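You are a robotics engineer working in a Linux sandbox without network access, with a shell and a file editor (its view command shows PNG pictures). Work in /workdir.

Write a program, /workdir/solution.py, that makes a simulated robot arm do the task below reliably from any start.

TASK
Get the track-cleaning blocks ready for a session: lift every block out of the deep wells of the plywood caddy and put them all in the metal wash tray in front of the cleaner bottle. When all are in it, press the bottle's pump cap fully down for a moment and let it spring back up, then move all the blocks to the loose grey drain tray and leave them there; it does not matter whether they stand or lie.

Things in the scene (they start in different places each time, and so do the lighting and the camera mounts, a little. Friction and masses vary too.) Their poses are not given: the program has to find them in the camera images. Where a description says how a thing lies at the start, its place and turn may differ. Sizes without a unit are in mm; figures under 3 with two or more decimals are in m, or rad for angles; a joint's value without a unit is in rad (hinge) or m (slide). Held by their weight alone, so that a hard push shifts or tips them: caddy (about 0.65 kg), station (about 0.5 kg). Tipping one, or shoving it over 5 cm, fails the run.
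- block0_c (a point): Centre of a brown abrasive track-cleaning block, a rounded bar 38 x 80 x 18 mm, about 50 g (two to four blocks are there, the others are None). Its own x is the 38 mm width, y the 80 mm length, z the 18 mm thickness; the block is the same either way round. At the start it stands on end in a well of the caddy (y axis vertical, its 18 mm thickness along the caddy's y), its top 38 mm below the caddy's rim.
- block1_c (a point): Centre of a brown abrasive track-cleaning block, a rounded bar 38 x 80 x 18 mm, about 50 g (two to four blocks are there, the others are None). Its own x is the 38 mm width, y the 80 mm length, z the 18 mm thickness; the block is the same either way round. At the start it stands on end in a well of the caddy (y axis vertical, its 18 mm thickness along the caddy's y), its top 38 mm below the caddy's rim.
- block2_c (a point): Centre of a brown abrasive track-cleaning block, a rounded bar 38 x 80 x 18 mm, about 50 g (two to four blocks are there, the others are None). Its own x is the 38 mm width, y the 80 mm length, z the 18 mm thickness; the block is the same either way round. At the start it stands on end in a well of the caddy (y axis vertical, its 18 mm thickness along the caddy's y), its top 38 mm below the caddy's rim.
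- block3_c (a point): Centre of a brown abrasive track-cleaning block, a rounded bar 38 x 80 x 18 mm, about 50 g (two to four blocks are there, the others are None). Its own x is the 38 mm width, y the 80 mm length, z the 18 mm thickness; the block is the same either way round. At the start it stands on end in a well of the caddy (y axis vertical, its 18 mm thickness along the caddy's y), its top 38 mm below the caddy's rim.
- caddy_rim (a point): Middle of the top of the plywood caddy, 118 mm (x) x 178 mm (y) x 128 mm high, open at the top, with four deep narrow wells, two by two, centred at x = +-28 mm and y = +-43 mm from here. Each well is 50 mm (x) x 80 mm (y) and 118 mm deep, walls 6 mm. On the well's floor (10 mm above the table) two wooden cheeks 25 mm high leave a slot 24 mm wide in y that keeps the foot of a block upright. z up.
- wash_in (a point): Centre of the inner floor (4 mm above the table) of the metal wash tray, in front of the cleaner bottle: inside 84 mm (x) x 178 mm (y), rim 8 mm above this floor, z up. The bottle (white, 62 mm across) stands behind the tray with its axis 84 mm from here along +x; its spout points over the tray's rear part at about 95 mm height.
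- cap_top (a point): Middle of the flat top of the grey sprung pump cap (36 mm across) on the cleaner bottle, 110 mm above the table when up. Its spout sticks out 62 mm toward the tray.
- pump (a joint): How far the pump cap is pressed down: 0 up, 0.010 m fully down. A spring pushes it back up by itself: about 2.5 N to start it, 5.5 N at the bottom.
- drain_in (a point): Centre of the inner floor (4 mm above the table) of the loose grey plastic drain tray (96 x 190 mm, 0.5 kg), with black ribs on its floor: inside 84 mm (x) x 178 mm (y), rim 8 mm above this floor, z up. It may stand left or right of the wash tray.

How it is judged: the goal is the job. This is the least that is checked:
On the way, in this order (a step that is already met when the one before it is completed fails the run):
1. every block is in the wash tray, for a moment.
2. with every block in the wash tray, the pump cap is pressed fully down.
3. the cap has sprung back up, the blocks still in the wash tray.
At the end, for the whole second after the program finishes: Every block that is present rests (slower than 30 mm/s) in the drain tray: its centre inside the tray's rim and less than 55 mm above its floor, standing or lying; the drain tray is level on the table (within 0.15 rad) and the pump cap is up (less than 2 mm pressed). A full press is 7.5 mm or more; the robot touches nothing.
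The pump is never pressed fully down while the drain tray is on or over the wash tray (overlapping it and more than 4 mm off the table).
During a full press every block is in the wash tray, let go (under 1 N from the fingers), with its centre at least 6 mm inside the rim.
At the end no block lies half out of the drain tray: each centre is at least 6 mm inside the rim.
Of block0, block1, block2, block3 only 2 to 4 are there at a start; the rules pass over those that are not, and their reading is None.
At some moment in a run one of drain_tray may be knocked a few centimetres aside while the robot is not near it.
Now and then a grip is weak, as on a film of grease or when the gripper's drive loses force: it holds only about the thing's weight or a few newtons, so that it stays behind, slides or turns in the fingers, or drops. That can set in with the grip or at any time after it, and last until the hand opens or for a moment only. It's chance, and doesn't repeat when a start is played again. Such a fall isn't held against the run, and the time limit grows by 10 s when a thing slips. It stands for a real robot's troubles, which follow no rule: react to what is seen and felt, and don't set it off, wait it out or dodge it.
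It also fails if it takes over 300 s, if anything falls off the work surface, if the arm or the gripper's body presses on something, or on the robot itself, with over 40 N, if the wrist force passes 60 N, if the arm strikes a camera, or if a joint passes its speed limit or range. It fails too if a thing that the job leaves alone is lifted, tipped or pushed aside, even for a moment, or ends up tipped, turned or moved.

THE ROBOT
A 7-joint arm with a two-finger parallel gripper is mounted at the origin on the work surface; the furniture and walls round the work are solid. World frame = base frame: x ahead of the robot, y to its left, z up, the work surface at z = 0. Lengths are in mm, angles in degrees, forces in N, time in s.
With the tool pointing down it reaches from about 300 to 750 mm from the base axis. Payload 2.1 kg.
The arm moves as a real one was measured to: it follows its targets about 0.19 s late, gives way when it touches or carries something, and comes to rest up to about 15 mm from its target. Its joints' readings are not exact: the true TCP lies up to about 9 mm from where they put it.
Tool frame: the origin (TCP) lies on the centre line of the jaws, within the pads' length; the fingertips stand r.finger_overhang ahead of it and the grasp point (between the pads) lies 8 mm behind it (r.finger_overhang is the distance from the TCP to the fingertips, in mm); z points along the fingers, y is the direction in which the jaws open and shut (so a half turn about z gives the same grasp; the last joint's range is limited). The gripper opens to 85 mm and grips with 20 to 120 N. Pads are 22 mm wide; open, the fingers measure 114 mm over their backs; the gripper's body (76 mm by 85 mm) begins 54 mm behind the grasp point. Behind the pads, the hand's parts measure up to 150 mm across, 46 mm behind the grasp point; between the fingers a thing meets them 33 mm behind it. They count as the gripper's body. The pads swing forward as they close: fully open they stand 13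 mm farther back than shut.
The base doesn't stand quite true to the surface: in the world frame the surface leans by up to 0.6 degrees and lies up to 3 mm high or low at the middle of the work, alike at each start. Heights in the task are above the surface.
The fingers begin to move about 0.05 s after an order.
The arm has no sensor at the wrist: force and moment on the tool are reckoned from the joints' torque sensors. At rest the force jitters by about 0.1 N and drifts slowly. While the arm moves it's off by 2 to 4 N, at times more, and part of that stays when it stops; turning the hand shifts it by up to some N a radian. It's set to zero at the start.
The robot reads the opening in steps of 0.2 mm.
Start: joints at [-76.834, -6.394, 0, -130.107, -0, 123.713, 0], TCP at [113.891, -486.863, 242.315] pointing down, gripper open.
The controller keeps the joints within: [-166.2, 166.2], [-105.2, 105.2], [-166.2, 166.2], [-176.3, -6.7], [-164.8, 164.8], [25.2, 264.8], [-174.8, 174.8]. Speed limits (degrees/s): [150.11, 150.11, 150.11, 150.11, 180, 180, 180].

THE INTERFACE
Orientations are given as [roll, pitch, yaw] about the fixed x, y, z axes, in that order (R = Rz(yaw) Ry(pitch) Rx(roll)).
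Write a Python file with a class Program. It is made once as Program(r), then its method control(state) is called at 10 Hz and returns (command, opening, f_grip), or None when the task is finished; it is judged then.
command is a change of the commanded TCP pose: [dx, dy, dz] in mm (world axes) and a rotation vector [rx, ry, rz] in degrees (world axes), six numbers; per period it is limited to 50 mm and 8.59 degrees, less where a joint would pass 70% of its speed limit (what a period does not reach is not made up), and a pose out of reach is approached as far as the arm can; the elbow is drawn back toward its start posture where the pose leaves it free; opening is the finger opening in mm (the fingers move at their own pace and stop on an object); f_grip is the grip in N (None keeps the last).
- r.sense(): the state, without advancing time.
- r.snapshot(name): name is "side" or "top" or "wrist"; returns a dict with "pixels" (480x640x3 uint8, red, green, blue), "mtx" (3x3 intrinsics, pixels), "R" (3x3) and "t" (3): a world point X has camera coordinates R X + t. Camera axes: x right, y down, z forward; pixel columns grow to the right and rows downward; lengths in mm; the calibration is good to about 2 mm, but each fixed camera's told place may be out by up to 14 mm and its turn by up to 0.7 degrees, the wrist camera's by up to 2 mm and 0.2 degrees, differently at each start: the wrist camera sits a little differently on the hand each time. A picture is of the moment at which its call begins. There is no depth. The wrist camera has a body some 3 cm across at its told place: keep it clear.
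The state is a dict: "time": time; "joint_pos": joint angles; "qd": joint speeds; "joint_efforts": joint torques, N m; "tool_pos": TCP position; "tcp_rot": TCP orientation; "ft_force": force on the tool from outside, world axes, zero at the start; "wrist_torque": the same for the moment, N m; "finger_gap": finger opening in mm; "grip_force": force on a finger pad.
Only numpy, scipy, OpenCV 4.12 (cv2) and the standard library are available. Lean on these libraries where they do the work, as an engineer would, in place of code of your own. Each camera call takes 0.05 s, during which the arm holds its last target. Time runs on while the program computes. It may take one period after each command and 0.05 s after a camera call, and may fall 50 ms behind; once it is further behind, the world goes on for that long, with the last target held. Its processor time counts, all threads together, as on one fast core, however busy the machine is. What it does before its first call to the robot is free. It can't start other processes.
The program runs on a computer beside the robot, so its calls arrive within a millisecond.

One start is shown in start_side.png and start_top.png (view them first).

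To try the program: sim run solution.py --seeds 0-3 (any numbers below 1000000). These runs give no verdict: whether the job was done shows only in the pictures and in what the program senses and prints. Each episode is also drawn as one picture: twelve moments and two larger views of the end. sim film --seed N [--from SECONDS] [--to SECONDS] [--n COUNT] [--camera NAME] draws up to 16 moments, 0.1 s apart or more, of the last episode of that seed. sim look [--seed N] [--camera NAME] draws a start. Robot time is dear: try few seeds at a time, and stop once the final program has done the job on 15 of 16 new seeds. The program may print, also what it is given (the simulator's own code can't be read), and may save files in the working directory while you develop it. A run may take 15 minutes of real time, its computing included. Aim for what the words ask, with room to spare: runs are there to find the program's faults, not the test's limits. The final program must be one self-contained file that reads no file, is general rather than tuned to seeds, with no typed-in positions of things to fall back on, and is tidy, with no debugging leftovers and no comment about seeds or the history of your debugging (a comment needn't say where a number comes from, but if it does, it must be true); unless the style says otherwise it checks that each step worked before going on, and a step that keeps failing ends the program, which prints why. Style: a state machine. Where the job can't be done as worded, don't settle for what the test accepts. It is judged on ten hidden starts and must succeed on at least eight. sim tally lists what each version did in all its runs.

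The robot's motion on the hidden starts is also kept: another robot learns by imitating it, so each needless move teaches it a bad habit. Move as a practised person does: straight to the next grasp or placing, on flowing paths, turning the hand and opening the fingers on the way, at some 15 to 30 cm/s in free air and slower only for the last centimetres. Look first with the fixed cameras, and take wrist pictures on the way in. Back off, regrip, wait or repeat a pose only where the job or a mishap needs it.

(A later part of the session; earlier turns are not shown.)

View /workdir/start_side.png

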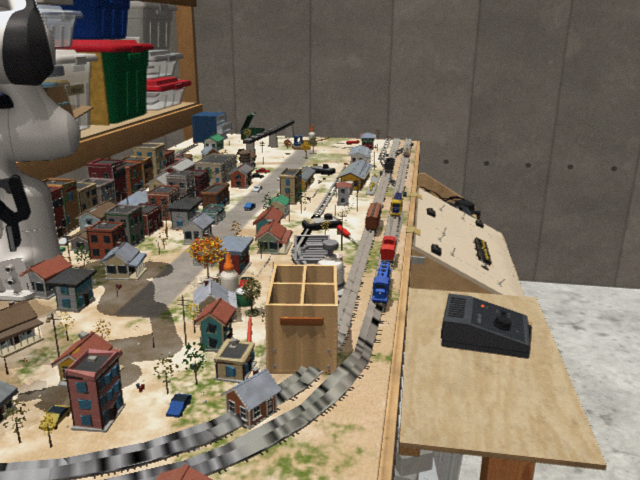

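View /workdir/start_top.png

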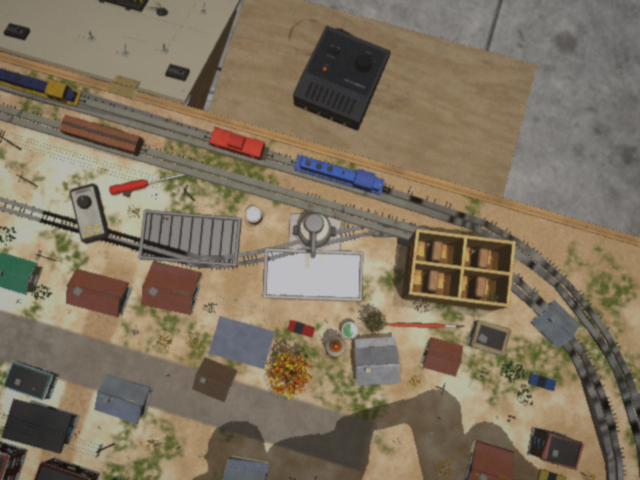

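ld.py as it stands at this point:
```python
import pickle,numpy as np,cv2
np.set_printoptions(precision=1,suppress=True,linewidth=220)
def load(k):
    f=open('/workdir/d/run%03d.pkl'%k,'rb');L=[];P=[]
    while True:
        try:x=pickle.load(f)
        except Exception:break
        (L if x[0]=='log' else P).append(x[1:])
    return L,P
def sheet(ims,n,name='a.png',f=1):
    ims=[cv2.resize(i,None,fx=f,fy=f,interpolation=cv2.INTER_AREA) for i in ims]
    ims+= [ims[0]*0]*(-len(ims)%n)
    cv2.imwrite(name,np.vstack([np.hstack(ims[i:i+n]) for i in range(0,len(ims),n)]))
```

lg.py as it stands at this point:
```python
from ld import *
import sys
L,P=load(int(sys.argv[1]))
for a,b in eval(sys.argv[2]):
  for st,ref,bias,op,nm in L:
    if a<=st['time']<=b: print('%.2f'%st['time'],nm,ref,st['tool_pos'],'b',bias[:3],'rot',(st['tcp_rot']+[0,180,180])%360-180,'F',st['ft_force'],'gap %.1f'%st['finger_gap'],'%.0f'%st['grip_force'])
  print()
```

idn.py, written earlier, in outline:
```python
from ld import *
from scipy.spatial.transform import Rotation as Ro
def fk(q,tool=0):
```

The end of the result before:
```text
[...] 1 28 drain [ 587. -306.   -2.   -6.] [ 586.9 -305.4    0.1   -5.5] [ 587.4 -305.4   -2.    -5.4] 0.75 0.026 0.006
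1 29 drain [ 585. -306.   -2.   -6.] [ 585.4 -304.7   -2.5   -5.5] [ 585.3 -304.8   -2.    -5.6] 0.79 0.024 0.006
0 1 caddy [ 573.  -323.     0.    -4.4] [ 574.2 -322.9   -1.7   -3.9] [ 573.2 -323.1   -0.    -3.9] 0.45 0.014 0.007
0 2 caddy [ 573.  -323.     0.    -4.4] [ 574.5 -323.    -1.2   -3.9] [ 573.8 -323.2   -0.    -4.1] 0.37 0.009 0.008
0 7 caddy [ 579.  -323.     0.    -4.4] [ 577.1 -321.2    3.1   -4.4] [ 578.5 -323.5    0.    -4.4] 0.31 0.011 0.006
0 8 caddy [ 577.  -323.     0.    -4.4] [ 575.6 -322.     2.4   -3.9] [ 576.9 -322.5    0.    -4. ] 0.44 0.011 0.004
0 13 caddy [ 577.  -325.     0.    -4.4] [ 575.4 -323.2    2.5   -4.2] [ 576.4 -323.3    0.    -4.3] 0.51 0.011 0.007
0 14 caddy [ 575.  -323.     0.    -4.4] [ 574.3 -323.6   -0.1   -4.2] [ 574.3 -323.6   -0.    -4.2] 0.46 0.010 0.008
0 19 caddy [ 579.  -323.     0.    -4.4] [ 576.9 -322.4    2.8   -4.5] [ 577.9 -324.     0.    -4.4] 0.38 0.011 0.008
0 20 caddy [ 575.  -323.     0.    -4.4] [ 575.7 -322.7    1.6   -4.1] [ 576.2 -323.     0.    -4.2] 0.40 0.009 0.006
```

```bash
cd /workdir; python3 mk.py; sim run dev.py --seeds 7
```

```text
seed 7: ran (34.9 s, 0.05 s of it while the program computed)
  peaks (forces smoothed over 0.04 s; joint_speed as a share of its limit): {'wrist_N': 12.68, 'joint_speed': 0.35}
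  printed:
    record 2
      0.0 state survey
      0.1 caddy [ 580.76 -313.21   -0.     -4.26] 0.58
      0.1 wash [571.15 -39.39  -0.    -5.21] 0.46
      0.1 drain [661.97 206.99  -0.    11.43] 0.56
      0.1 [ 0.6  -0.03  0.59 -0.02  0.6  -0.03  0.59 -0.02] 4
      0.2 state choose
      0.2 state reach
      2.0 refine caddy [ 575.28 -322.75    0.4    -4.14] 0.12
      2.4 refine caddy [ 575.5  -323.24    1.62   -4.28] 0.22
      2.4 hue [ 0.49 -0.03]
      2.4 check caddy [-28.  43.  50.] [ 4. -1.  0.] 0.33 0.96 0.00
      2.8 refine caddy [ 575.66 -322.95    1.83   -4.23] 0.31
      2.8 check caddy [-26.   42.2  50. ] [2. 0. 0.] 0.71 0.95 0.00
      3.2 state grip
      4.5 grip [ 0.59 -2.14 -7.27 -0.04] 15.73
      4.5 state carry
      4.5 placing [-7.25 66.   73.    0.  ] 0.00
      6.3 refine wash [570.23 -49.72   1.53  -5.42] 0.40
      6.7 refine wash [570.89 -49.43   1.43  -5.35] 0.44
      7.3 state set_down
      7.8 set [-0.06  2.79  2.38  0.38] True
      8.0 state choose
      8.0 state reach
      9.3 refine caddy [ 577.15 -322.17    2.07   -4.57] 0.20
      9.3 check caddy [28. 43. 50.] [ 0. -2.  0.] 0.41 0.98 0.00
      9.7 refine caddy [ 576.3  -322.49    2.07   -4.81] 0.26
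      9.7 check caddy [28.  41.4 50. ] [0. 0. 0.] 0.46 0.97 0.00
      10.2 state grip
      11.3 grip [ 0.65 -1.55 -6.69  0.17] 15.52
      11.3 state carry
      11.3 placing [ -7.23 -54.    73.     0.  ] 0.00
      12.8 refine wash [567.95 -52.16   1.35  -5.64] 0.44
      12.8 check wash [-8.09 66.26 44.  ] [2. 3. 0.] 0.44 0.82 0.00
      13.2 refine wash [568.36 -52.12   1.26  -5.67] 0.36
      13.9 state set_down
      14.2 set [ 1.87  1.06  3.98 -0.2 ] True
      14.3 state choose
      14.3 state reach
      15.6 refine caddy [ 575.52 -322.3     2.27   -4.19] 0.21
      15.6 check caddy [-28. -43.  50.] [ 0. -1.  0.] 0.52 0.95 0.00
      15.9 refine caddy [ 574.84 -322.24    2.02   -3.53] 0.18
      15.9 check caddy [-28.  -43.8  50. ] [-2.  0.  0.] 0.51 0.96 0.00
      16.6 state grip
      17.6 grip [ 1.06 -1.15 -6.7   0.19] 15.73
      17.6 state carry
      17.6 placing [-6.88 30.   73.    0.  ] 0.00
      19.7 refine wash [569.55 -49.95   1.22  -5.37] 0.36
      19.7 check wash [-7.09 68.66 44.  ] [2. 0. 0.] 1.02 0.89 0.00
      19.7 check wash [ -7.57 -53.23  44.  ] [ 4. -3.  0.] 0.51 0.93 0.00
      20.1 refine wash [570.22 -49.75   1.12  -5.14] 0.39
      20.9 state set_down
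      21.1 set [0.89 1.93 5.63 0.25] True
      21.4 state choose
      21.4 state reach
      22.9 refine caddy [ 575.72 -322.97    2.03   -3.9 ] 0.32
      22.9 check caddy [ 28. -43.  50.] [ 4. -1.  0.] 0.50 0.97 0.00
      23.2 refine caddy [ 575.04 -323.26    1.84   -4.05] 0.31
      23.2 check caddy [ 30.  -43.8  50. ] [2. 0. 0.] 0.54 0.95 0.00
      23.9 state grip
      24.9 grip [ 1.07 -1.09 -6.53  0.29] 15.73
      24.9 state carry
      24.9 placing [-6.86 -5.   73.    0.  ] 0.00
      26.9 refine wash [569.02 -50.7    1.07  -5.47] 0.40
      26.9 check wash [-8.12 30.23 44.  ] [0. 0. 0.] 0.78 0.81 0.00
      26.9 check wash [-6.09 68.66 44.  ] [ 0. -1.  0.] 0.80 0.85 0.00
      26.9 check wash [ -5.57 -55.63  44.  ] [ 0. -1.  0.] 1.03 0.82 0.00
      27.2 refine wash [569.53 -50.33   0.99  -5.3 ] 0.39
      28.1 state set_down
      28.4 set [-0.06  1.23  3.38 -0.01] True
      28.6 state choose
      28.6 state pump
      29.5 refine wash [570.64 -49.33   0.91  -5.56] 0.47
      29.5 check wash [-8.12 30.23 44.  ] [ 0. -1.  0.] 1.03 0.89 0.00
      29.5 check wash [-6.09 67.86 44.  ] [0. 1. 0.] 1.02 0.91 0.00
      29.5 check wash [-8.53 -4.95 44.  ] [ 0. -1.  0.] 1.03 0.86 0.00
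      29.5 check wash [ -5.57 -56.43  44.  ] [0. 1. 0.] 1.02 0.86 0.00
      31.3 press True 12.63 [ -1.18   0.26 -12.63   0.11]
      31.3 state release_pump
      31.7 state choose
      31.7 state reach
      32.0 refine wash [570.27 -48.81   0.87  -5.48] 0.23
      32.0 check wash [-6.09 68.66 44.  ] [2. 0. 0.] 1.02 0.91 0.00
      32.4 refine wash [570.68 -48.91   0.79  -5.4 ] 0.32
      32.4 check wash [-5.09 68.66 44.  ] [0. 1. 0.] 1.02 0.89 0.00
      32.9 state grip
      33.2 top drain [-44.87  13.93  -0.    -0.76] 0.51 0.00
      33.5 grip [-1.78  2.03 -1.11 -0.42] 16.35
      33.5 state carry
    Traceback (most recent call last):
      File "/workdir/dev.py", line 1089, in control
        try: out=super().control(st)
                 ~~~~~~~~~~~~~~~^^^^
      File "/workdir/dev.py", line 646, in control
        return next(self.machine, None)
      File "/workdir/dev.py", line 652, in run
        self.state = yield from self.state()
                     ^^^^^^^^^^^^^^^^^^^^^^^
      File "/workdir/dev.py", line 769, in carry
        placing = scene.placing(block, self.width, tray, self.source)
      File "/workdir/dev.py", line 599, in placing
        if clearance(hand, body, others) > 12 and clearance(hand, fingers, others) > -3:
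           ~~~~~~~~~^^^^^^^^^^^^^^^^^^^^
      File "/workdir/dev.py", line 106, in clearance
        return np.max([boxes[:, 0] - x, x - boxes[:, 1], boxes[:, 2] - y, y - boxes[:, 3], boxes[:, 4] - z], 0).min()
               ~~~~~~~~~~~~~~~~~~~~~~~~~~~~~~~~~~~~~~~~~~~~~~~~~~~~~~~~~~~~~~~~~~~~~~~~~~~~~~~~~~~~~~~~~~~~~~~~~~~~^^
    ValueError: zero-size array to reduction operation minimum which has no identity
seed 7 drawn, picture: /workdir/pics/film_13_7.png
1 run
```

```bash
cd /workdir; cat > lg.py <<'E'
from ld import *
import sys
L,P=load(int(sys.argv[1]))
T=np.array([l[6] for l in L]);Rf=np.array([l[1] for l in L])
for a,b in eval(sys.argv[2]):
  for st,ref,bias,op,nm,sent,tt in L:
    due=np.array([np.interp(st['time']-.285,T,c) for c in Rf.T]);p=st['tool_pos']-[0,0,11]
    if a<=st['time']<=b: print('%.2f'%st['time'],nm,ref[:3],'pos',p,'e',p-due[:3],'b',bias[:3],'c',sent[:3]-ref[:3],'rot',(st['tcp_rot']+[0,180,180-due[3]])%360-180,'F',st['ft_force'],'g %.1f'%st['finger_gap'],'%.0f'%st['grip_force'])
  print()
E
python3 lg.py 2 "[(8,14.5),(29.3,33.5)]"
```

```text
8.05 reach [569.8  16.8  97.8] pos [569.7  15.9  74.6] e [-0.1 -1.  -2.2] b [-0.5 -1.1  4.2] c [-4.2 -0.3 15.3] rot [-0.3 -0.1  0.1] F [-1.3  0.7 -0. ] g 27.9 0
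8.15 reach [570.5  11.2 115. ] pos [570.7  15.3  77. ] e [ 0.9 -1.7 -0.8] b [-0.6 -0.8  4.3] c [-4.4 -0.3 12.7] rot [-0.4 -0.3  0.1] F [-2.   0.4 -1.9] g 27.9 0
8.25 reach [572.4  -3.6 131.2] pos [571.9  14.9  86.2] e [ 2.1 -2.   0.2] b [-1.  -0.5  4.3] c [-6.8  4.7  8.6] rot [-0.4 -0.7  0.1] F [-2.3  0.5 -2.1] g 27.9 0
8.35 reach [575.3 -27.5 145.4] pos [571.5  13.3 100.9] e [ 1.5 -2.6  0.6] b [-1.2 -0.1  4.2] c [-6.9  8.3  6.9] rot [-0.5 -0.6  0.1] F [-0.2  1.4 -0.8] g 27.9 0
8.45 reach [578.5 -53.6 155.1] pos [570.8   7.8 118.2] e [-0.1 -1.1  0.8] b [-1.2  0.1  4.1] c [-6.2 11.3  5.3] rot [-0.6 -0.3  0.1] F [-1.7  1.6 -1.1] g 27.9 0
8.55 reach [581.8 -80.4 162.2] pos [571.   -3.4 134.6] e [-1.8  3.8  1.3] b [-0.9 -0.5  3.9] c [-3.4 10.3  6. ] rot [-0.8 -0.   0.3] F [-2.   1.9  1.1] g 27.9 0
8.65 reach [ 585.2 -107.8  167.3] pos [572.8 -21.8 148.3] e [-3.   9.7  1.5] b [-0.4 -2.   3.6] c [-0.   7.5  4.9] rot [-0.8  0.2  0.5] F [-2.2  2.4  0.1] g 27.9 0
8.75 reach [ 588.6 -135.3  170.8] pos [576.2 -46.7 158.6] e [-2.8 10.9  2.4] b [ 0.  -3.8  3.3] c [4.9 5.4 0. ] rot [-0.7  0.1  0.6] F [-2.3  1.8 -0.1] g 27.9 0
8.85 reach [ 592.  -163.   173.1] pos [579.3 -76.5 167. ] e [-3.1  8.   4. ] b [ 0.5 -5.   2.6] c [ 7.1  4.6 -1.2] rot [-0.6  0.   0.5] F [-1.2  1.9 -0.5] g 27.9 0
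8.95 reach [ 595.5 -190.8  174.2] pos [ 582.8 -107.9  172.9] e [-2.9  4.   5.1] b [ 1.  -5.7  1.8] c [ 9.   4.5 -2.6] rot [-0.5 -0.   0.3] F [-1.8  1.4  1.1] g 27.9 0
9.05 reach [ 598.5 -215.1  174. ] pos [ 587.4 -138.3  175.1] e [-1.7  1.2  3.9] b [ 1.3 -5.9  1.2] c [ 9.9  3.2 -1.7] rot [-0.4  0.   0.2] F [-1.8  0.9 -0.8] g 27.9 0
9.15 reach [ 601.  -235.9  173. ] pos [ 592.5 -166.7  174.6] e [-0.1  0.5  1.3] b [ 1.3 -6.   1. ] c [ 9.1  0.9 -1.1] rot [-0.3  0.1  0.2] F [-2.4  1.9  0.3] g 27.9 0
9.25 reach [ 605.  -260.6  170.2] pos [ 597.4 -193.2  173. ] e [ 1.5  1.3 -1.2] b [ 1.  -6.2  1.1] c [ 7.1 -2.6 -0.9] rot [-0.2  0.2  0.3] F [-2.5  1.7 -0.4] g 27.9 0
9.40 reach [ 606.9 -273.   167.4] pos [ 602.6 -227.9  170.5] e [ 2.5  0.7 -2.9] b [ 0.6 -6.3  1.6] c [ 5.5 -4.6  1.5] rot [-0.2  0.2  0.2] F [-1.7  1.2  0.6] g 27.9 0
9.50 reach [ 608.  -281.2  163.3] pos [ 604.7 -246.3  169. ] e [ 1.9  0.3 -2.8] b [ 0.3 -6.3  2.1] c [ 3.4 -6.5  2.2] rot [-0.1  0.3  0.1] F [-2.1  2.2  1.1] g 27.9 0
9.60 reach [ 607.9 -283.4  134.4] pos [ 606.3 -264.4  167.9] e [ 1.  -1.9 -1.9] b [ 0.2 -6.   2.4] c [ 0.7 -9.2 -5.2] rot [-0.1  0.2  0.1] F [-1.5  2.5  1.8] g 27.9 0
9.75 reach [ 607.8 -283.5  121.5] pos [ 606.9 -285.   164.6] e [-0.7 -6.7 -0.2] b [ 0.3 -5.   2.4] c [ 4.4 -9.6  0.6] rot [-0.1  0.1 -0.2] F [-1.7  0.3  1.9] g 27.9 0
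9.85 reach [ 607.7 -283.5  111.3] pos [ 605.3 -290.8  155.1] e [-2.7 -8.7  4.3] b [ 0.7 -3.6  1.7] c [ 3.6 -7.  -4.3] rot [ 0.1  0.3 -0.3] F [-1.6 -0.6  2.5] g 27.9 0
9.95 reach [ 607.7 -283.6  104.6] pos [ 606.6 -293.8  138. ] e [ -1.3 -10.4   5.5] b [ 0.9 -1.9  0.8] c [ 3.6 -5.  -4.5] rot [ 0.  -0.1 -0.3] F [-1.5  0.4  1.5] g 27.9 0
10.05 reach [ 607.7 -283.6  101.1] pos [ 607.2 -293.9  119.9] e [ -0.6 -10.4  -0.1] b [ 1.  -0.2  0.8] c [ 3.2 -3.1 -2.7] rot [-0.1 -0.2 -0.3] F [-1.7  0.7  0.8] g 27.9 0
10.15 reach [ 607.7 -283.6  100.1] pos [ 607.6 -291.7  105.7] e [-0.1 -8.2 -4.5] b [1.  1.1 1.6] c [ 2.6 -2.2 -0.7] rot [ 0.  -0.1 -0.1] F [-1.8  0.8 -1.3] g 27.9 0
10.25 grip [ 607.7 -283.6   97.1] pos [ 607.4 -290.    97. ] e [-0.3 -6.5 -7.1] b [1.1 2.1 1.6] c [ 0.8 -0.8 -5.3] rot [0.1 0.  0. ] F [-1.9  1.  -0.7] g 27.9 0
10.35 grip [ 607.7 -283.6   94.1] pos [ 607.2 -288.9   94.4] e [-0.4 -5.3 -6.6] b [1.2 2.9 1.6] c [ 1.8 -0.6 -4. ] rot [0.2 0.  0.1] F [-1.6  0.4  0.2] g 27.9 0
10.45 grip [ 607.7 -283.6   91.1] pos [ 607.1 -288.1   94. ] e [-0.6 -4.5 -5.7] b [1.2 3.7 1.6] c [ 2. -0. -4.] rot [0.2 0.1 0.1] F [-1.7  1.2  0.7] g 27.9 0
10.55 grip [ 607.7 -283.6   88.1] pos [ 606.7 -287.2   92.6] e [-0.9 -3.7 -4. ] b [1.4 4.2 1.6] c [ 2.3  0.4 -4. ] rot [0.2 0.1 0.2] F [-1.7  1.   0.3] g 27.9 0
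10.65 grip [ 607.7 -283.6   85.1] pos [ 606.6 -286.4   90.8] e [-1.1 -2.8 -2.8] b [1.6 4.7 1.6] c [ 2.5  0.7 -3.9] rot [0.2 0.  0.2] F [-1.5  0.6  0.8] g 27.9 0
10.75 grip [ 607.7 -283.6   82.1] pos [ 606.5 -285.6   88.3] e [-1.2 -2.  -2.4] b [1.8 5.  1.6] c [ 2.8  0.8 -3.9] rot [ 0.2 -0.   0.3] F [-2.2  0.   0.6] g 27.9 0
10.85 grip [ 607.7 -283.6   79.1] pos [ 606.7 -285.5   87.3] e [-0.9 -1.9 -0.3] b [1.9 5.3 1.6] c [ 2.9  1.2 -3.9] rot [ 0.2 -0.1  0.3] F [-5.7  1.6  7. ] g 27.9 3
10.95 grip [ 607.7 -283.6   76.1] pos [ 607.  -285.5   86.9] e [-0.7 -1.9  2.3] b [2.  5.6 1.6] c [ 2.9  1.6 -3.9] rot [ 0.2 -0.1  0.3] F [-1.7  1.   1.4] g 22.1 0
11.05 grip [ 607.7 -283.6   73.1] pos [ 607.4 -285.4   85.2] e [-0.3 -1.8  3.6] b [2.1 5.9 1.6] c [ 2.9  1.9 -3.9] rot [ 0.2 -0.2  0.2] F [-6.3  3.   8.3] g 20.1 4
11.15 grip [ 607.7 -283.6   85.2] pos [ 607.3 -285.4   85.2] e [-0.3 -1.8  6.6] b [2.1 5.9 1.6] c [ 2.5  1.5 -3.5] rot [ 0.2 -0.2  0.1] F [-5.4  2.   9.4] g 20.1 4
11.25 grip [ 607.7 -283.6   85.2] pos [ 607.9 -285.5   85.2] e [ 0.2 -1.9  9.6] b [2.1 5.9 1.6] c [ 2.5  1.5 -3.5] rot [ 0.1 -0.3  0.1] F [-2.   0.5  3.4] g 15.7 59
11.35 carry [ 607.7 -283.6   92.2] pos [ 608.3 -285.1   85.4] e [ 0.6 -1.5 10.5] b [2.  6.2 1.5] c [-2.   4.5  9.8] rot [ 0.2 -0.4  0.2] F [-2.5 -0.1  5.7] g 15.5 59
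11.45 carry [ 607.7 -283.6  106.2] pos [ 608.4 -285.1   85.5] e [ 0.7 -1.6  0.3] b [1.9 6.4 1.5] c [-1.9  4.5 13. ] rot [ 0.1 -0.4  0.2] F [-2.  -0.5  3.3] g 15.5 59
11.55 carry [ 607.7 -283.6  127.2] pos [ 609.  -284.7   86.6] e [ 1.3 -1.1  0.4] b [1.7 6.6 1.4] c [-0.9  3.5 14.4] rot [ 0.1 -0.5  0.2] F [-1.  -0.6 -1.7] g 15.5 59
11.65 carry [ 607.7 -283.6  151.5] pos [ 609.8 -283.6   92.9] e [ 2.2 -0.  -1.4] b [1.3 6.6 1.7] c [-3.8  3.7 12.7] rot [ 0.2 -0.6  0.2] F [-1.2  1.  -1.8] g 15.5 59
11.75 carry [ 607.7 -283.6  171.7] pos [ 610.7 -283.   107.8] e [ 3.   0.6 -1.6] b [0.8 6.5 1.9] c [-7.5  4.8  7. ] rot [ 0.3 -0.6  0.2] F [-1.7  1.  -1.7] g 15.5 59
11.85 carry [ 607.7 -283.6  188.5] pos [ 610.9 -282.6  130.2] e [ 3.2  1.  -0.6] b [0.3 6.4 2. ] c [-7.4  3.9  7. ] rot [ 0.4 -0.5  0. ] F [-1.6  1.5 -1.5] g 15.5 59
11.95 carry [ 607.7 -283.6  201.9] pos [ 609.  -281.4  154.5] e [1.3 2.2 0. ] b [0.1 6.  2. ] c [-6.9  2.9  6.5] rot [ 0.5 -0.2 -0.1] F [-1.5  0.5 -1.2] g 15.5 59
12.05 carry [ 607.3 -282.3  211.8] pos [ 606.7 -280.7  176. ] e [-1.   2.8  1.8] b [0.3 5.6 1.7] c [-5.7  2.4  6.9] rot [ 0.5  0.1 -0.2] F [-2.6  0.8  0.3] g 15.5 59
12.15 carry [ 604.7 -272.7  220.1] pos [ 605.4 -280.8  193.2] e [-2.3  2.8  2.7] b [0.6 5.1 1.3] c [-8.3  5.9 13.6] rot [ 0.3  0.1 -0.3] F [-1.9  0.1  0. ] g 15.5 59
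12.25 carry [ 599.7 -254.2  226.3] pos [ 605.2 -280.9  205.9] e [-2.5  2.5  2.5] b [1.  4.7 0.9] c [-11.4   5.4  14.8] rot [ 0.2  0.1 -0.4] F [-0.5  0.3 -0.5] g 15.5 59
12.35 carry [ 592.7 -228.1  229.8] pos [ 605.2 -278.5  215.9] e [-1.7  2.4  2.9] b [1.3 4.3 0.4] c [-8.9 -0.4 12.1] rot [ 0.2 -0.1 -0.4] F [-2.5 -0.4 -1. ] g 15.5 59
12.45 carry [ 585.3 -201.1  230.1] pos [ 605.  -269.5  225.7] e [1.  0.4 4.7] b [ 1.1  4.3 -0.3] c [-13.   -0.7   3.5] rot [ 0.2 -0.5 -0.3] F [-1.7 -1.6  0.2] g 15.5 59
12.55 carry [ 578.1 -174.2  227.5] pos [ 601.4 -252.7  233.1] e [ 2.8 -2.4  6.2] b [ 0.7  4.6 -1.3] c [-14.1   0.1   0.3] rot [ 0.3 -0.5 -0.4] F [-1.  -0.1 -0.3] g 15.5 59
12.65 carry [ 571.3 -149.3  222.1] pos [ 594.2 -228.6  235.2] e [ 2.7 -4.6  5.3] b [ 0.3  5.4 -2.2] c [-13.8   1.5  -3.2] rot [ 0.3 -0.2 -0.6] F [-1.1  0.1  1.2] g 15.5 59
12.75 carry [ 561.7 -122.3  209.5] pos [ 585.6 -200.   231.3] e [ 1.4 -3.   1.6] b [ 0.   5.9 -2.4] c [-10.3   3.6  -3.1] rot [ 0.4  0.2 -0.6] F [-0.8 -0.   0.9] g 15.5 59
12.90 carry [ 557.5 -110.4  197.7] pos [ 573.2 -157.2  219.8] e [-0.5  0.8 -4.2] b [ 0.1  5.7 -1.8] c [-8.2  4.1 -6.1] rot [ 0.2  0.7 -0.4] F [-2.7  1.3  0.3] g 15.5 59
13.00 carry [ 555.7 -105.3  183.8] pos [ 566.5 -135.   211.1] e [-0.6  2.6 -5.5] b [ 0.2  5.3 -0.9] c [-4.4  5.5 -4.9] rot [ 0.1  0.7 -0.3] F [-1.3  0.5 -0.3] g 15.5 59
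13.10 carry [ 555.8 -105.1  146.1] pos [ 560.2 -115.6  199.7] e [-0.8  4.9 -8. ] b [0.4 4.5 0.4] c [ 2.5  6.3 -7.8] rot [ 0.1  0.8 -0.1] F [-2.3  1.1  0.2] g 15.5 59
13.25 carry [ 555.8 -105.1  127.2] pos [553.9 -98.6 180.9] e [-2.4  8.5 -7.8] b [0.7 3.2 1.6] c [9.  3.1 1.7] rot [0.  0.8 0. ] F [-1.9  1.9 -0.3] g 15.5 59
13.35 carry [ 555.8 -105.1  111.3] pos [553.  -96.  167.1] e [-2.7  9.2 -0.4] b [1.2 1.7 1.7] c [ 8.2  1.5 -1.8] rot [0.  0.5 0.2] F [-2.2  1.8  1.8] g 15.5 59
13.45 carry [ 555.8 -105.1   99. ] pos [556.2 -96.7 147.4] e [0.5 8.4 4.1] b [1.1 0.3 1.1] c [ 7.2  0.2 -3.2] rot [ 0.  -0.1  0.2] F [-1.9  1.   1.3] g 15.5 59
13.55 carry [ 555.8 -105.1   90. ] pos [559.  -98.1 126.7] e [3.2 7.  1.9] b [ 0.6 -0.8  0.7] c [ 5.6 -0.7 -2.5] rot [ 0.1 -0.3  0.2] F [-1.3  0.6 -0.7] g 15.5 59
13.65 carry [ 555.8 -105.1   84.3] pos [559.6 -99.9 107.4] e [ 3.8  5.2 -2.1] b [-0.  -1.6  1.1] c [ 4.4 -1.2 -0.6] rot [ 0.1 -0.1  0.1] F [-2.2  0.3 -0.1] g 15.5 59
13.75 carry [ 555.8 -105.1   81.3] pos [ 559.2 -101.7   92.2] e [ 3.3  3.4 -5.5] b [-0.5 -2.2  2. ] c [ 3.2 -1.2  1.1] rot [ 0.1  0.1 -0. ] F [-1.8  0.5 -0.4] g 15.5 59
13.85 carry [ 555.8 -105.1   81.3] pos [ 558.6 -103.1   82.7] e [ 2.7  2.1 -6.4] b [-1.  -2.5  3. ] c [ 2.6 -1.2  3. ] rot [ 0.1  0.2 -0.1] F [-1.4  0.5 -0.5] g 15.5 59
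13.95 set_down [ 555.8 -105.1   78.3] pos [ 558.1 -103.8   78.9] e [ 2.2  1.3 -5. ] b [-1.3 -2.7  3. ] c [-1.1 -0.4 -3.9] rot [ 0.1  0.2 -0.2] F [-2.   0.3 -1.3] g 15.5 59
14.05 set_down [ 555.8 -105.1   75.3] pos [ 558.2 -104.1   78.7] e [ 2.4  1.  -2.7] b [-1.7 -2.9  3. ] c [ 0.4 -1.1 -1.6] rot [ 0.1  0.1 -0.2] F [-0.9  0.8 -0.7] g 15.5 59
14.15 set_down [ 555.8 -105.1   78.2] pos [ 557.7 -104.1   78.2] e [ 1.9  1.1 -2.6] b [-2. -3.  3.] c [-0.2 -1.2 -1.2] rot [ 0.1  0.1 -0.2] F [-2.   0.6  4.5] g 15.5 59
14.25 set_down [ 555.8 -105.1   78.2] pos [ 557.8 -104.2   78. ] e [1.9 1.  0.2] b [-2.3 -3.2  3. ] c [-0.6 -1.4 -1.2] rot [ 0.1  0.  -0.2] F [-1.9  0.1  0.5] g 21.5 0
14.35 reach [ 555.8 -105.1   85.2] pos [ 556.3 -104.4   76.6] e [0.5 0.7 0.9] b [-2.4 -3.3  3.2] c [-6.  -0.8 12.9] rot [ 0.1  0.1 -0.2] F [-1.6 -0.1  0.3] g 27.9 0
14.45 reach [ 555.8 -105.1   99.2] pos [ 555.5 -104.8   75.9] e [-0.4  0.4 -2.3] b [-2.3 -3.4  3.6] c [-5.1 -0.5 14.9] rot [ 0.1  0.2 -0.3] F [-1.5  0.  -0.6] g 27.9 0

29.35 pump [647.3 -57.9 154.1] pos [602.  -54.8 154.8] e [-5.3  1.6  1.8] b [ 1.  -0.9  4.5] c [11.   0.8  4. ] rot [-0.3  0.4  0.5] F [-2.3  0.6 -0.4] g 0.0 0
29.45 pump [653.8 -57.7 139.1] pos [624.1 -55.6 162.1] e [-0.2  1.4  6.7] b [ 1.  -1.1  3.4] c [12.8  0.6 -1.2] rot [-0.2 -0.2  0.6] F [-1.5  1.4  0.8] g 0.0 0
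29.60 pump [654.1 -57.6 128.8] pos [647.  -57.4 161.8] e [3.5 0.3 7.2] b [ 0.4 -1.2  2.3] c [10.7  0.6  1.6] rot [-0.2 -0.4  0.5] F [-2.5  0.8  1.2] g 0.0 0
29.70 pump [654.2 -57.5 122.4] pos [654.1 -58.1 153.5] e [ 4.  -0.3  5.9] b [-0.2 -1.1  1.4] c [ 4.6  1.5 -3.4] rot [-0.1 -0.3  0.4] F [-2.   0.9  0.8] g 0.0 0
29.80 pump [654.2 -57.5 118.9] pos [657.1 -58.  140.2] e [ 3.2 -0.3  2.6] b [-0.7 -1.1  0.9] c [ 3.   1.6 -3.4] rot [-0.1 -0.2  0.4] F [-2.3  0.8  0.4] g 0.0 0
29.90 pump [654.2 -57.5 117.9] pos [658.  -57.5 127.1] e [ 3.9  0.1 -0.7] b [-1.3 -1.1  1. ] c [ 1.7  1.5 -2.3] rot [-0.1 -0.1  0.3] F [-1.   0.2 -0.1] g 0.0 0
30.00 pump [654.2 -57.5 114.9] pos [656.8 -56.8 116.8] e [ 2.6  0.7 -5. ] b [-1.8 -1.2  1. ] c [-0.4  1.3 -5.7] rot [-0.1 -0.   0.3] F [-1.7  1.   0.1] g 0.0 0
30.10 pump [654.2 -57.5 111.9] pos [655.2 -56.4 112. ] e [ 1.   1.  -6.8] b [-1.9 -1.4  1. ] c [ 0.8  0.9 -4.3] rot [-0.1  0.1  0.3] F [-2.4  1.4  0.3] g 0.0 0
30.20 pump [654.2 -57.5 108.9] pos [653.8 -56.5 110.3] e [-0.4  0.9 -7.1] b [-1.9 -1.5  1. ] c [ 1.3  0.6 -4.3] rot [-0.2  0.2  0.3] F [-2.3  1.6  1.6] g 0.0 0
30.30 pump [654.2 -57.5 105.9] pos [653.2 -57.  109.1] e [-1.   0.4 -5.4] b [-1.7 -1.6  1. ] c [ 1.6  0.6 -4.3] rot [-0.2  0.2  0.3] F [-2.4  0.7  0.8] g 0.0 0
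30.40 pump [654.2 -57.5 102.9] pos [653.2 -57.2 108.3] e [-1.   0.3 -3.2] b [-2.1 -1.6  1. ] c [ 1.2  0.5 -4.3] rot [-0.2  0.1  0.3] F [-2.9  1.   2.7] g -0.0 1
30.50 pump [654.2 -57.5  99.9] pos [653.2 -57.2 107.7] e [-1.1  0.3 -0.8] b [-2.6 -1.3  1. ] c [ 0.7  0.7 -4.3] rot [-0.2  0.1  0.3] F [-3.1  1.7  3.5] g -0.0 1
30.60 pump [654.2 -57.5  96.9] pos [653.1 -57.2 106.5] e [-1.1  0.3  1.1] b [-3.1 -1.1  1. ] c [ 0.1  0.8 -4.3] rot [-0.3 -0.   0.3] F [-3.1  1.5  3.8] g -0.0 1
30.70 pump [654.2 -57.5  93.9] pos [653.1 -57.2 104.7] e [-1.1  0.3  2.2] b [-3.7 -0.3  1. ] c [-0.5  1.5 -4.3] rot [-0.3 -0.1  0.3] F [-3.4  2.8  3.9] g -0.0 2
30.80 pump [654.2 -57.5  90.9] pos [653.1 -57.2 102.5] e [-1.2  0.3  3. ] b [-4.2  0.1  1. ] c [-1.   1.7 -4.3] rot [-0.3 -0.2  0.3] F [-3.   1.8  4.4] g -0.0 2
30.90 pump [654.2 -57.5  87.9] pos [653.  -57.1 100.4] e [-1.2  0.3  3.9] b [-4.1  0.2  1. ] c [-0.8  1.7 -4.3] rot [-0.3 -0.2  0.2] F [-1.9  1.3  4.8] g -0.0 2
31.00 pump [654.2 -57.5  84.9] pos [653.  -57.1  98.5] e [-1.3  0.3  5.1] b [-4.2  0.1  1. ] c [-1.   1.5 -4.3] rot [-0.3 -0.3  0.2] F [-2.5  0.9  6.1] g -0.0 3
31.10 pump [654.2 -57.5  81.9] pos [653.1 -57.2  98.4] e [-1.2  0.3  7.9] b [-5.  0.  1.] c [-1.8  1.3 -4.3] rot [-0.3 -0.3  0.2] F [-3.6  0.9  8.4] g -0.0 4
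31.20 pump [654.2 -57.5  81.9] pos [653.1 -57.2  98.3] e [-1.2  0.3 10.9] b [-5.  0.  1.] c [-0.9  1.2 -1.8] rot [-0.3 -0.3  0.2] F [-3.4  1.  10.4] g -0.0 5
31.30 release_pump [653.1 -57.2 101.9] pos [653.1 -57.2  98.3] e [-1.2  0.3 13.8] b [-5.  0.  1.] c [-5.2  1.4  2.8] rot [-0.3 -0.3  0.1] F [-4.4  1.2 12.6] g -0.0 6
31.40 release_pump [653.1 -57.2 110.8] pos [653.1 -57.2  98.4] e [-1.1  0.3 16.5] b [-5.  0.  1.] c [-8.4  1.6 10. ] rot [-0.3 -0.3  0.1] F [-4.7  1.3 11.3] g -0.0 6
31.50 release_pump [653.1 -57.2 119.6] pos [653.4 -57.2  99.4] e [-0.7  0.2 14.5] b [-5.   0.   0.9] c [-8.8  1.9  6.7] rot [-0.3 -0.4  0. ] F [-4.2  1.   3.8] g -0.0 2
31.60 release_pump [653.1 -57.2 123.3] pos [653.3 -57.2 104.9] e [ 0.2 -0.   1.7] b [-5.1  0.   0.7] c [-10.3   2.3   1.9] rot [-0.2 -0.5 -0. ] F [-1.2  0.7  2.1] g -0.0 1
31.70 reach [650.6 -54.9 129.1] pos [652.  -57.2 113.7] e [-1.1 -0.   1.6] b [-4.9  0.   0.4] c [-8.9  2.8 10.3] rot [-0.2 -0.4 -0.1] F [-1.7  0.5  0.8] g 0.0 0
31.80 reach [641.2 -46.1 134.4] pos [648.9 -57.4 119.2] e [-4.1 -0.1 -0.9] b [-4.2  0.   0.6] c [-12.1   2.   16.5] rot [-0.2  0.1 -0.2] F [-1.7  1.2 -0.7] g 6.0 0
31.90 reach [626.  -31.8 136.6] pos [648.5 -56.9 123.9] e [-4.2 -0.  -0.3] b [-3.6  0.   0.6] c [-9.1 -1.  13.3] rot [-0.1  0.1 -0.3] F [-1.9 -0.  -1.1] g 20.7 0
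32.00 reach [598.4  -5.5 131.5] pos [647.8 -54.2 131.3] e [-1.4 -0.7  1.5] b [-3.3  0.1  0.4] c [-14.2  -3.4   6.9] rot [-0.1 -0.3 -0.1] F [-0.8 -0.4 -0.1] g 27.9 0
32.15 reach [585.    7.4 123.4] pos [635.4 -42.9 141.6] e [ 4.  -6.1  5.8] b [-4.   1.1 -0.5] c [-18.4   0.3  -7.6] rot [-0.2 -0.4  0.1] F [-0.3 -0.   0.5] g 27.9 0
32.25 reach [575.8  16.2 111.9] pos [620.2 -30.1 141.6] e [ 6.1 -9.7  7.2] b [-5.   2.7 -1.7] c [-16.2   4.8  -8.9] rot [-0.2 -0.3 -0. ] F [-1.8 -0.   1.8] g 27.9 0
32.35 reach [572.   20.4  94.4] pos [598.6 -11.4 131.1] e [ 2.1 -7.8  0.8] b [-5.3  3.9 -1.8] c [ -5.9   8.6 -10.9] rot [-0.2  0.3 -0.2] F [-2.5  0.8  1.8] g 27.9 0
32.50 reach [572.1  20.6  85.5] pos [571.4  15.7 105.9] e [ -7.6   2.6 -10. ] b [-4.1  3.5 -0.2] c [ 1.6  6.8 -3.2] rot [-0.1  1.  -0. ] F [-3.3  2.   0.7] g 27.9 0
32.60 reach [572.1  20.7  79.8] pos [563.8  25.4  93.2] e [-10.4   7.3 -11.1] b [-2.4  2.3  1.6] c [5.7 4.6 2.6] rot [-0.1  1.   0.1] F [-2.   1.5  0.2] g 27.9 0
32.70 reach [572.1  20.7  76.8] pos [564.1  28.5  85.1] e [-7.9  8.1 -8. ] b [-1.2  1.   2.8] c [5.3 3.  2.8] rot [0.1 0.5 0.2] F [-1.3  0.9  0.4] g 27.9 0
32.80 reach [572.1  20.7  76.8] pos [567.2  27.9  81.1] e [-4.9  7.3 -3.6] b [-0.4 -0.1  3.4] c [4.9 2.1 2.7] rot [0.2 0.  0.1] F [-1.7  0.8  0.2] g 27.9 0
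32.90 grip [572.1  20.7  73.8] pos [569.   26.3  79.5] e [-3.1  5.6  0.1] b [ 0.1 -1.   3.4] c [ 1.2  1.6 -3.5] rot [ 0.2 -0.2 -0.1] F [-2.5  1.3 -0.3] g 27.9 0
33.00 grip [572.1  20.7  70.8] pos [569.6  24.7  78.9] e [-2.5  4.   2.1] b [ 0.5 -1.7  3.4] c [ 3.5  1.3 -1.1] rot [ 0.1 -0.3 -0.2] F [-1.7  1.3  0.2] g 27.9 0
33.10 grip [572.1  20.7  67.8] pos [569.   23.6  77.2] e [-3.2  2.9  0.9] b [ 1.  -2.1  3.4] c [ 4.2  1.1 -1.1] rot [ 0.1 -0.1 -0.3] F [-1.9  0.9  0.1] g 27.9 0
33.20 grip [572.1  20.7  73.7] pos [567.9  23.1  73.7] e [-4.2  2.4  0.3] b [ 1.  -2.1  3.4] c [ 2.7  1.9 -0.7] rot [ 0.   0.2 -0.4] F [-1.2  1.2  1.7] g 27.9 0
33.35 grip [572.1  20.7  73.7] pos [568.2  22.7  68.8] e [-4.   2.  -0.1] b [ 1.  -2.1  3.4] c [ 2.7  1.9 -0.7] rot [ 0.1  0.2 -0.4] F [-0.8  0.8  1.4] g 22.1 0
33.45 grip [572.1  20.7  73.7] pos [569.8  22.8  69.2] e [-2.4  2.  -1.1] b [ 1.  -2.1  3.4] c [ 2.7  1.9 -0.7] rot [ 0.1  0.1 -0.4] F [-1.2  0.8  0.1] g 16.4 59
```

```bash
cd /workdir; cat > idn3.py <<'E'
from idn import *
import sys
from scipy.interpolate import CubicHermiteSpline as H
np.set_printoptions(precision=3)
rows=[]
for k in eval(sys.argv[1]):
    L,P=load(k);T=np.array([l[0]['time'] for l in L]);Q=np.array([l[0]['joint_pos'] for l in L]);V=np.array([l[0]['qd'] for l in L]);sp=H(T,Q,V)
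    Fz=np.array([l[0]['ft_force'][2] for l in L]);TT=np.array([l[6] for l in L])
    for i in range(25,len(L)-5):
        if np.abs(Fz[i-1:i+4]).max()>3.2 or np.diff(TT[i-1:i+3]).max()>.11: continue
        t=TT[i]+.185;q=sp(t);M,_,_=fk(q);p=M[:3,3]+269.4*M[:3,2];s=L[i][5]
        Rc=Ro.from_rotvec([s[3],s[4],0],degrees=True)*Ro.from_euler('xyz',[180,0,s[5]],degrees=True)
        e=np.r_[s[:3]+[0,0,12.1]-p,(Rc*Ro.from_matrix(M[:3,:3]).inv()).as_rotvec(degrees=True)]
        J=jac(q,p);Ji=np.linalg.pinv(J);N=Ji@J
        v=(sp(t+.1)-sp(t-.1))/.2;a=(sp(t+.1)-2*q+sp(t-.1))/.01
        rows.append((J,e,N@v,N@a,np.tanh(N@v/.5)))
print(len(rows))
# unknown: joint-space matrices with block structure, fitted on the Cartesian error
idx=[(i,j) for i in (1,3,5) for j in (1,3,5)]+[(i,i) for i in (0,2,4,6)]+[(0,2),(2,0),(4,0),(6,0)]
A=[];b=[];W=np.array([1,1,1,4,4,3.])
for J,e,v,a,s in rows:
    A.append(W[:,None]*np.column_stack([J[:,i]*x[j] for x in (v,s,a) for i,j in idx]+[J[:,i] for i in range(7)]));b.append(W*e)
A=np.vstack(A);b=np.concatenate(b);n=len(idx)
lam=np.r_[np.full(n,150.),np.full(n,15.),np.full(n,600.),np.full(7,5.)]
w=np.linalg.lstsq(np.vstack([A,np.diag(lam)]),np.r_[b,0*lam],rcond=None)[0]
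for k,nm in enumerate(('drag','fric','inertia')):
    x=w[k*n:(k+1)*n];print(nm,x[:9].reshape(3,3).round(3).tolist(),x[9:13],x[13:])
print(w[3*n:],((b-A@w).reshape(-1,6)/W).std(0),(b.reshape(-1,6)/W).std(0))
E
python3 idn3.py "[2]"
```

```text
163
drag [[0.116, 0.039, 0.008], [0.037, 0.14, -0.002], [0.01, -0.027, 0.089]] [0.055 0.041 0.039 0.081] [ 0.038  0.034 -0.011  0.039]
fric [[0.587, 0.239, 0.161], [0.275, 0.464, 0.009], [0.164, -0.244, 0.81]] [0.081 0.234 0.669 0.544] [-0.104 -0.024 -0.208  0.229]
inertia [[0.011, -0.0, 0.005], [0.002, 0.007, 0.002], [0.001, -0.0, 0.003]] [ 0.005  0.003 -0.006  0.003] [ 0.005  0.001 -0.004  0.002]
[-0.921 -1.225  0.815 -1.357  0.45   1.138 -0.436] [1.508 1.619 1.677 0.496 0.296 0.275] [ 8.149 14.887 13.945  0.864  0.942  0.541]
```

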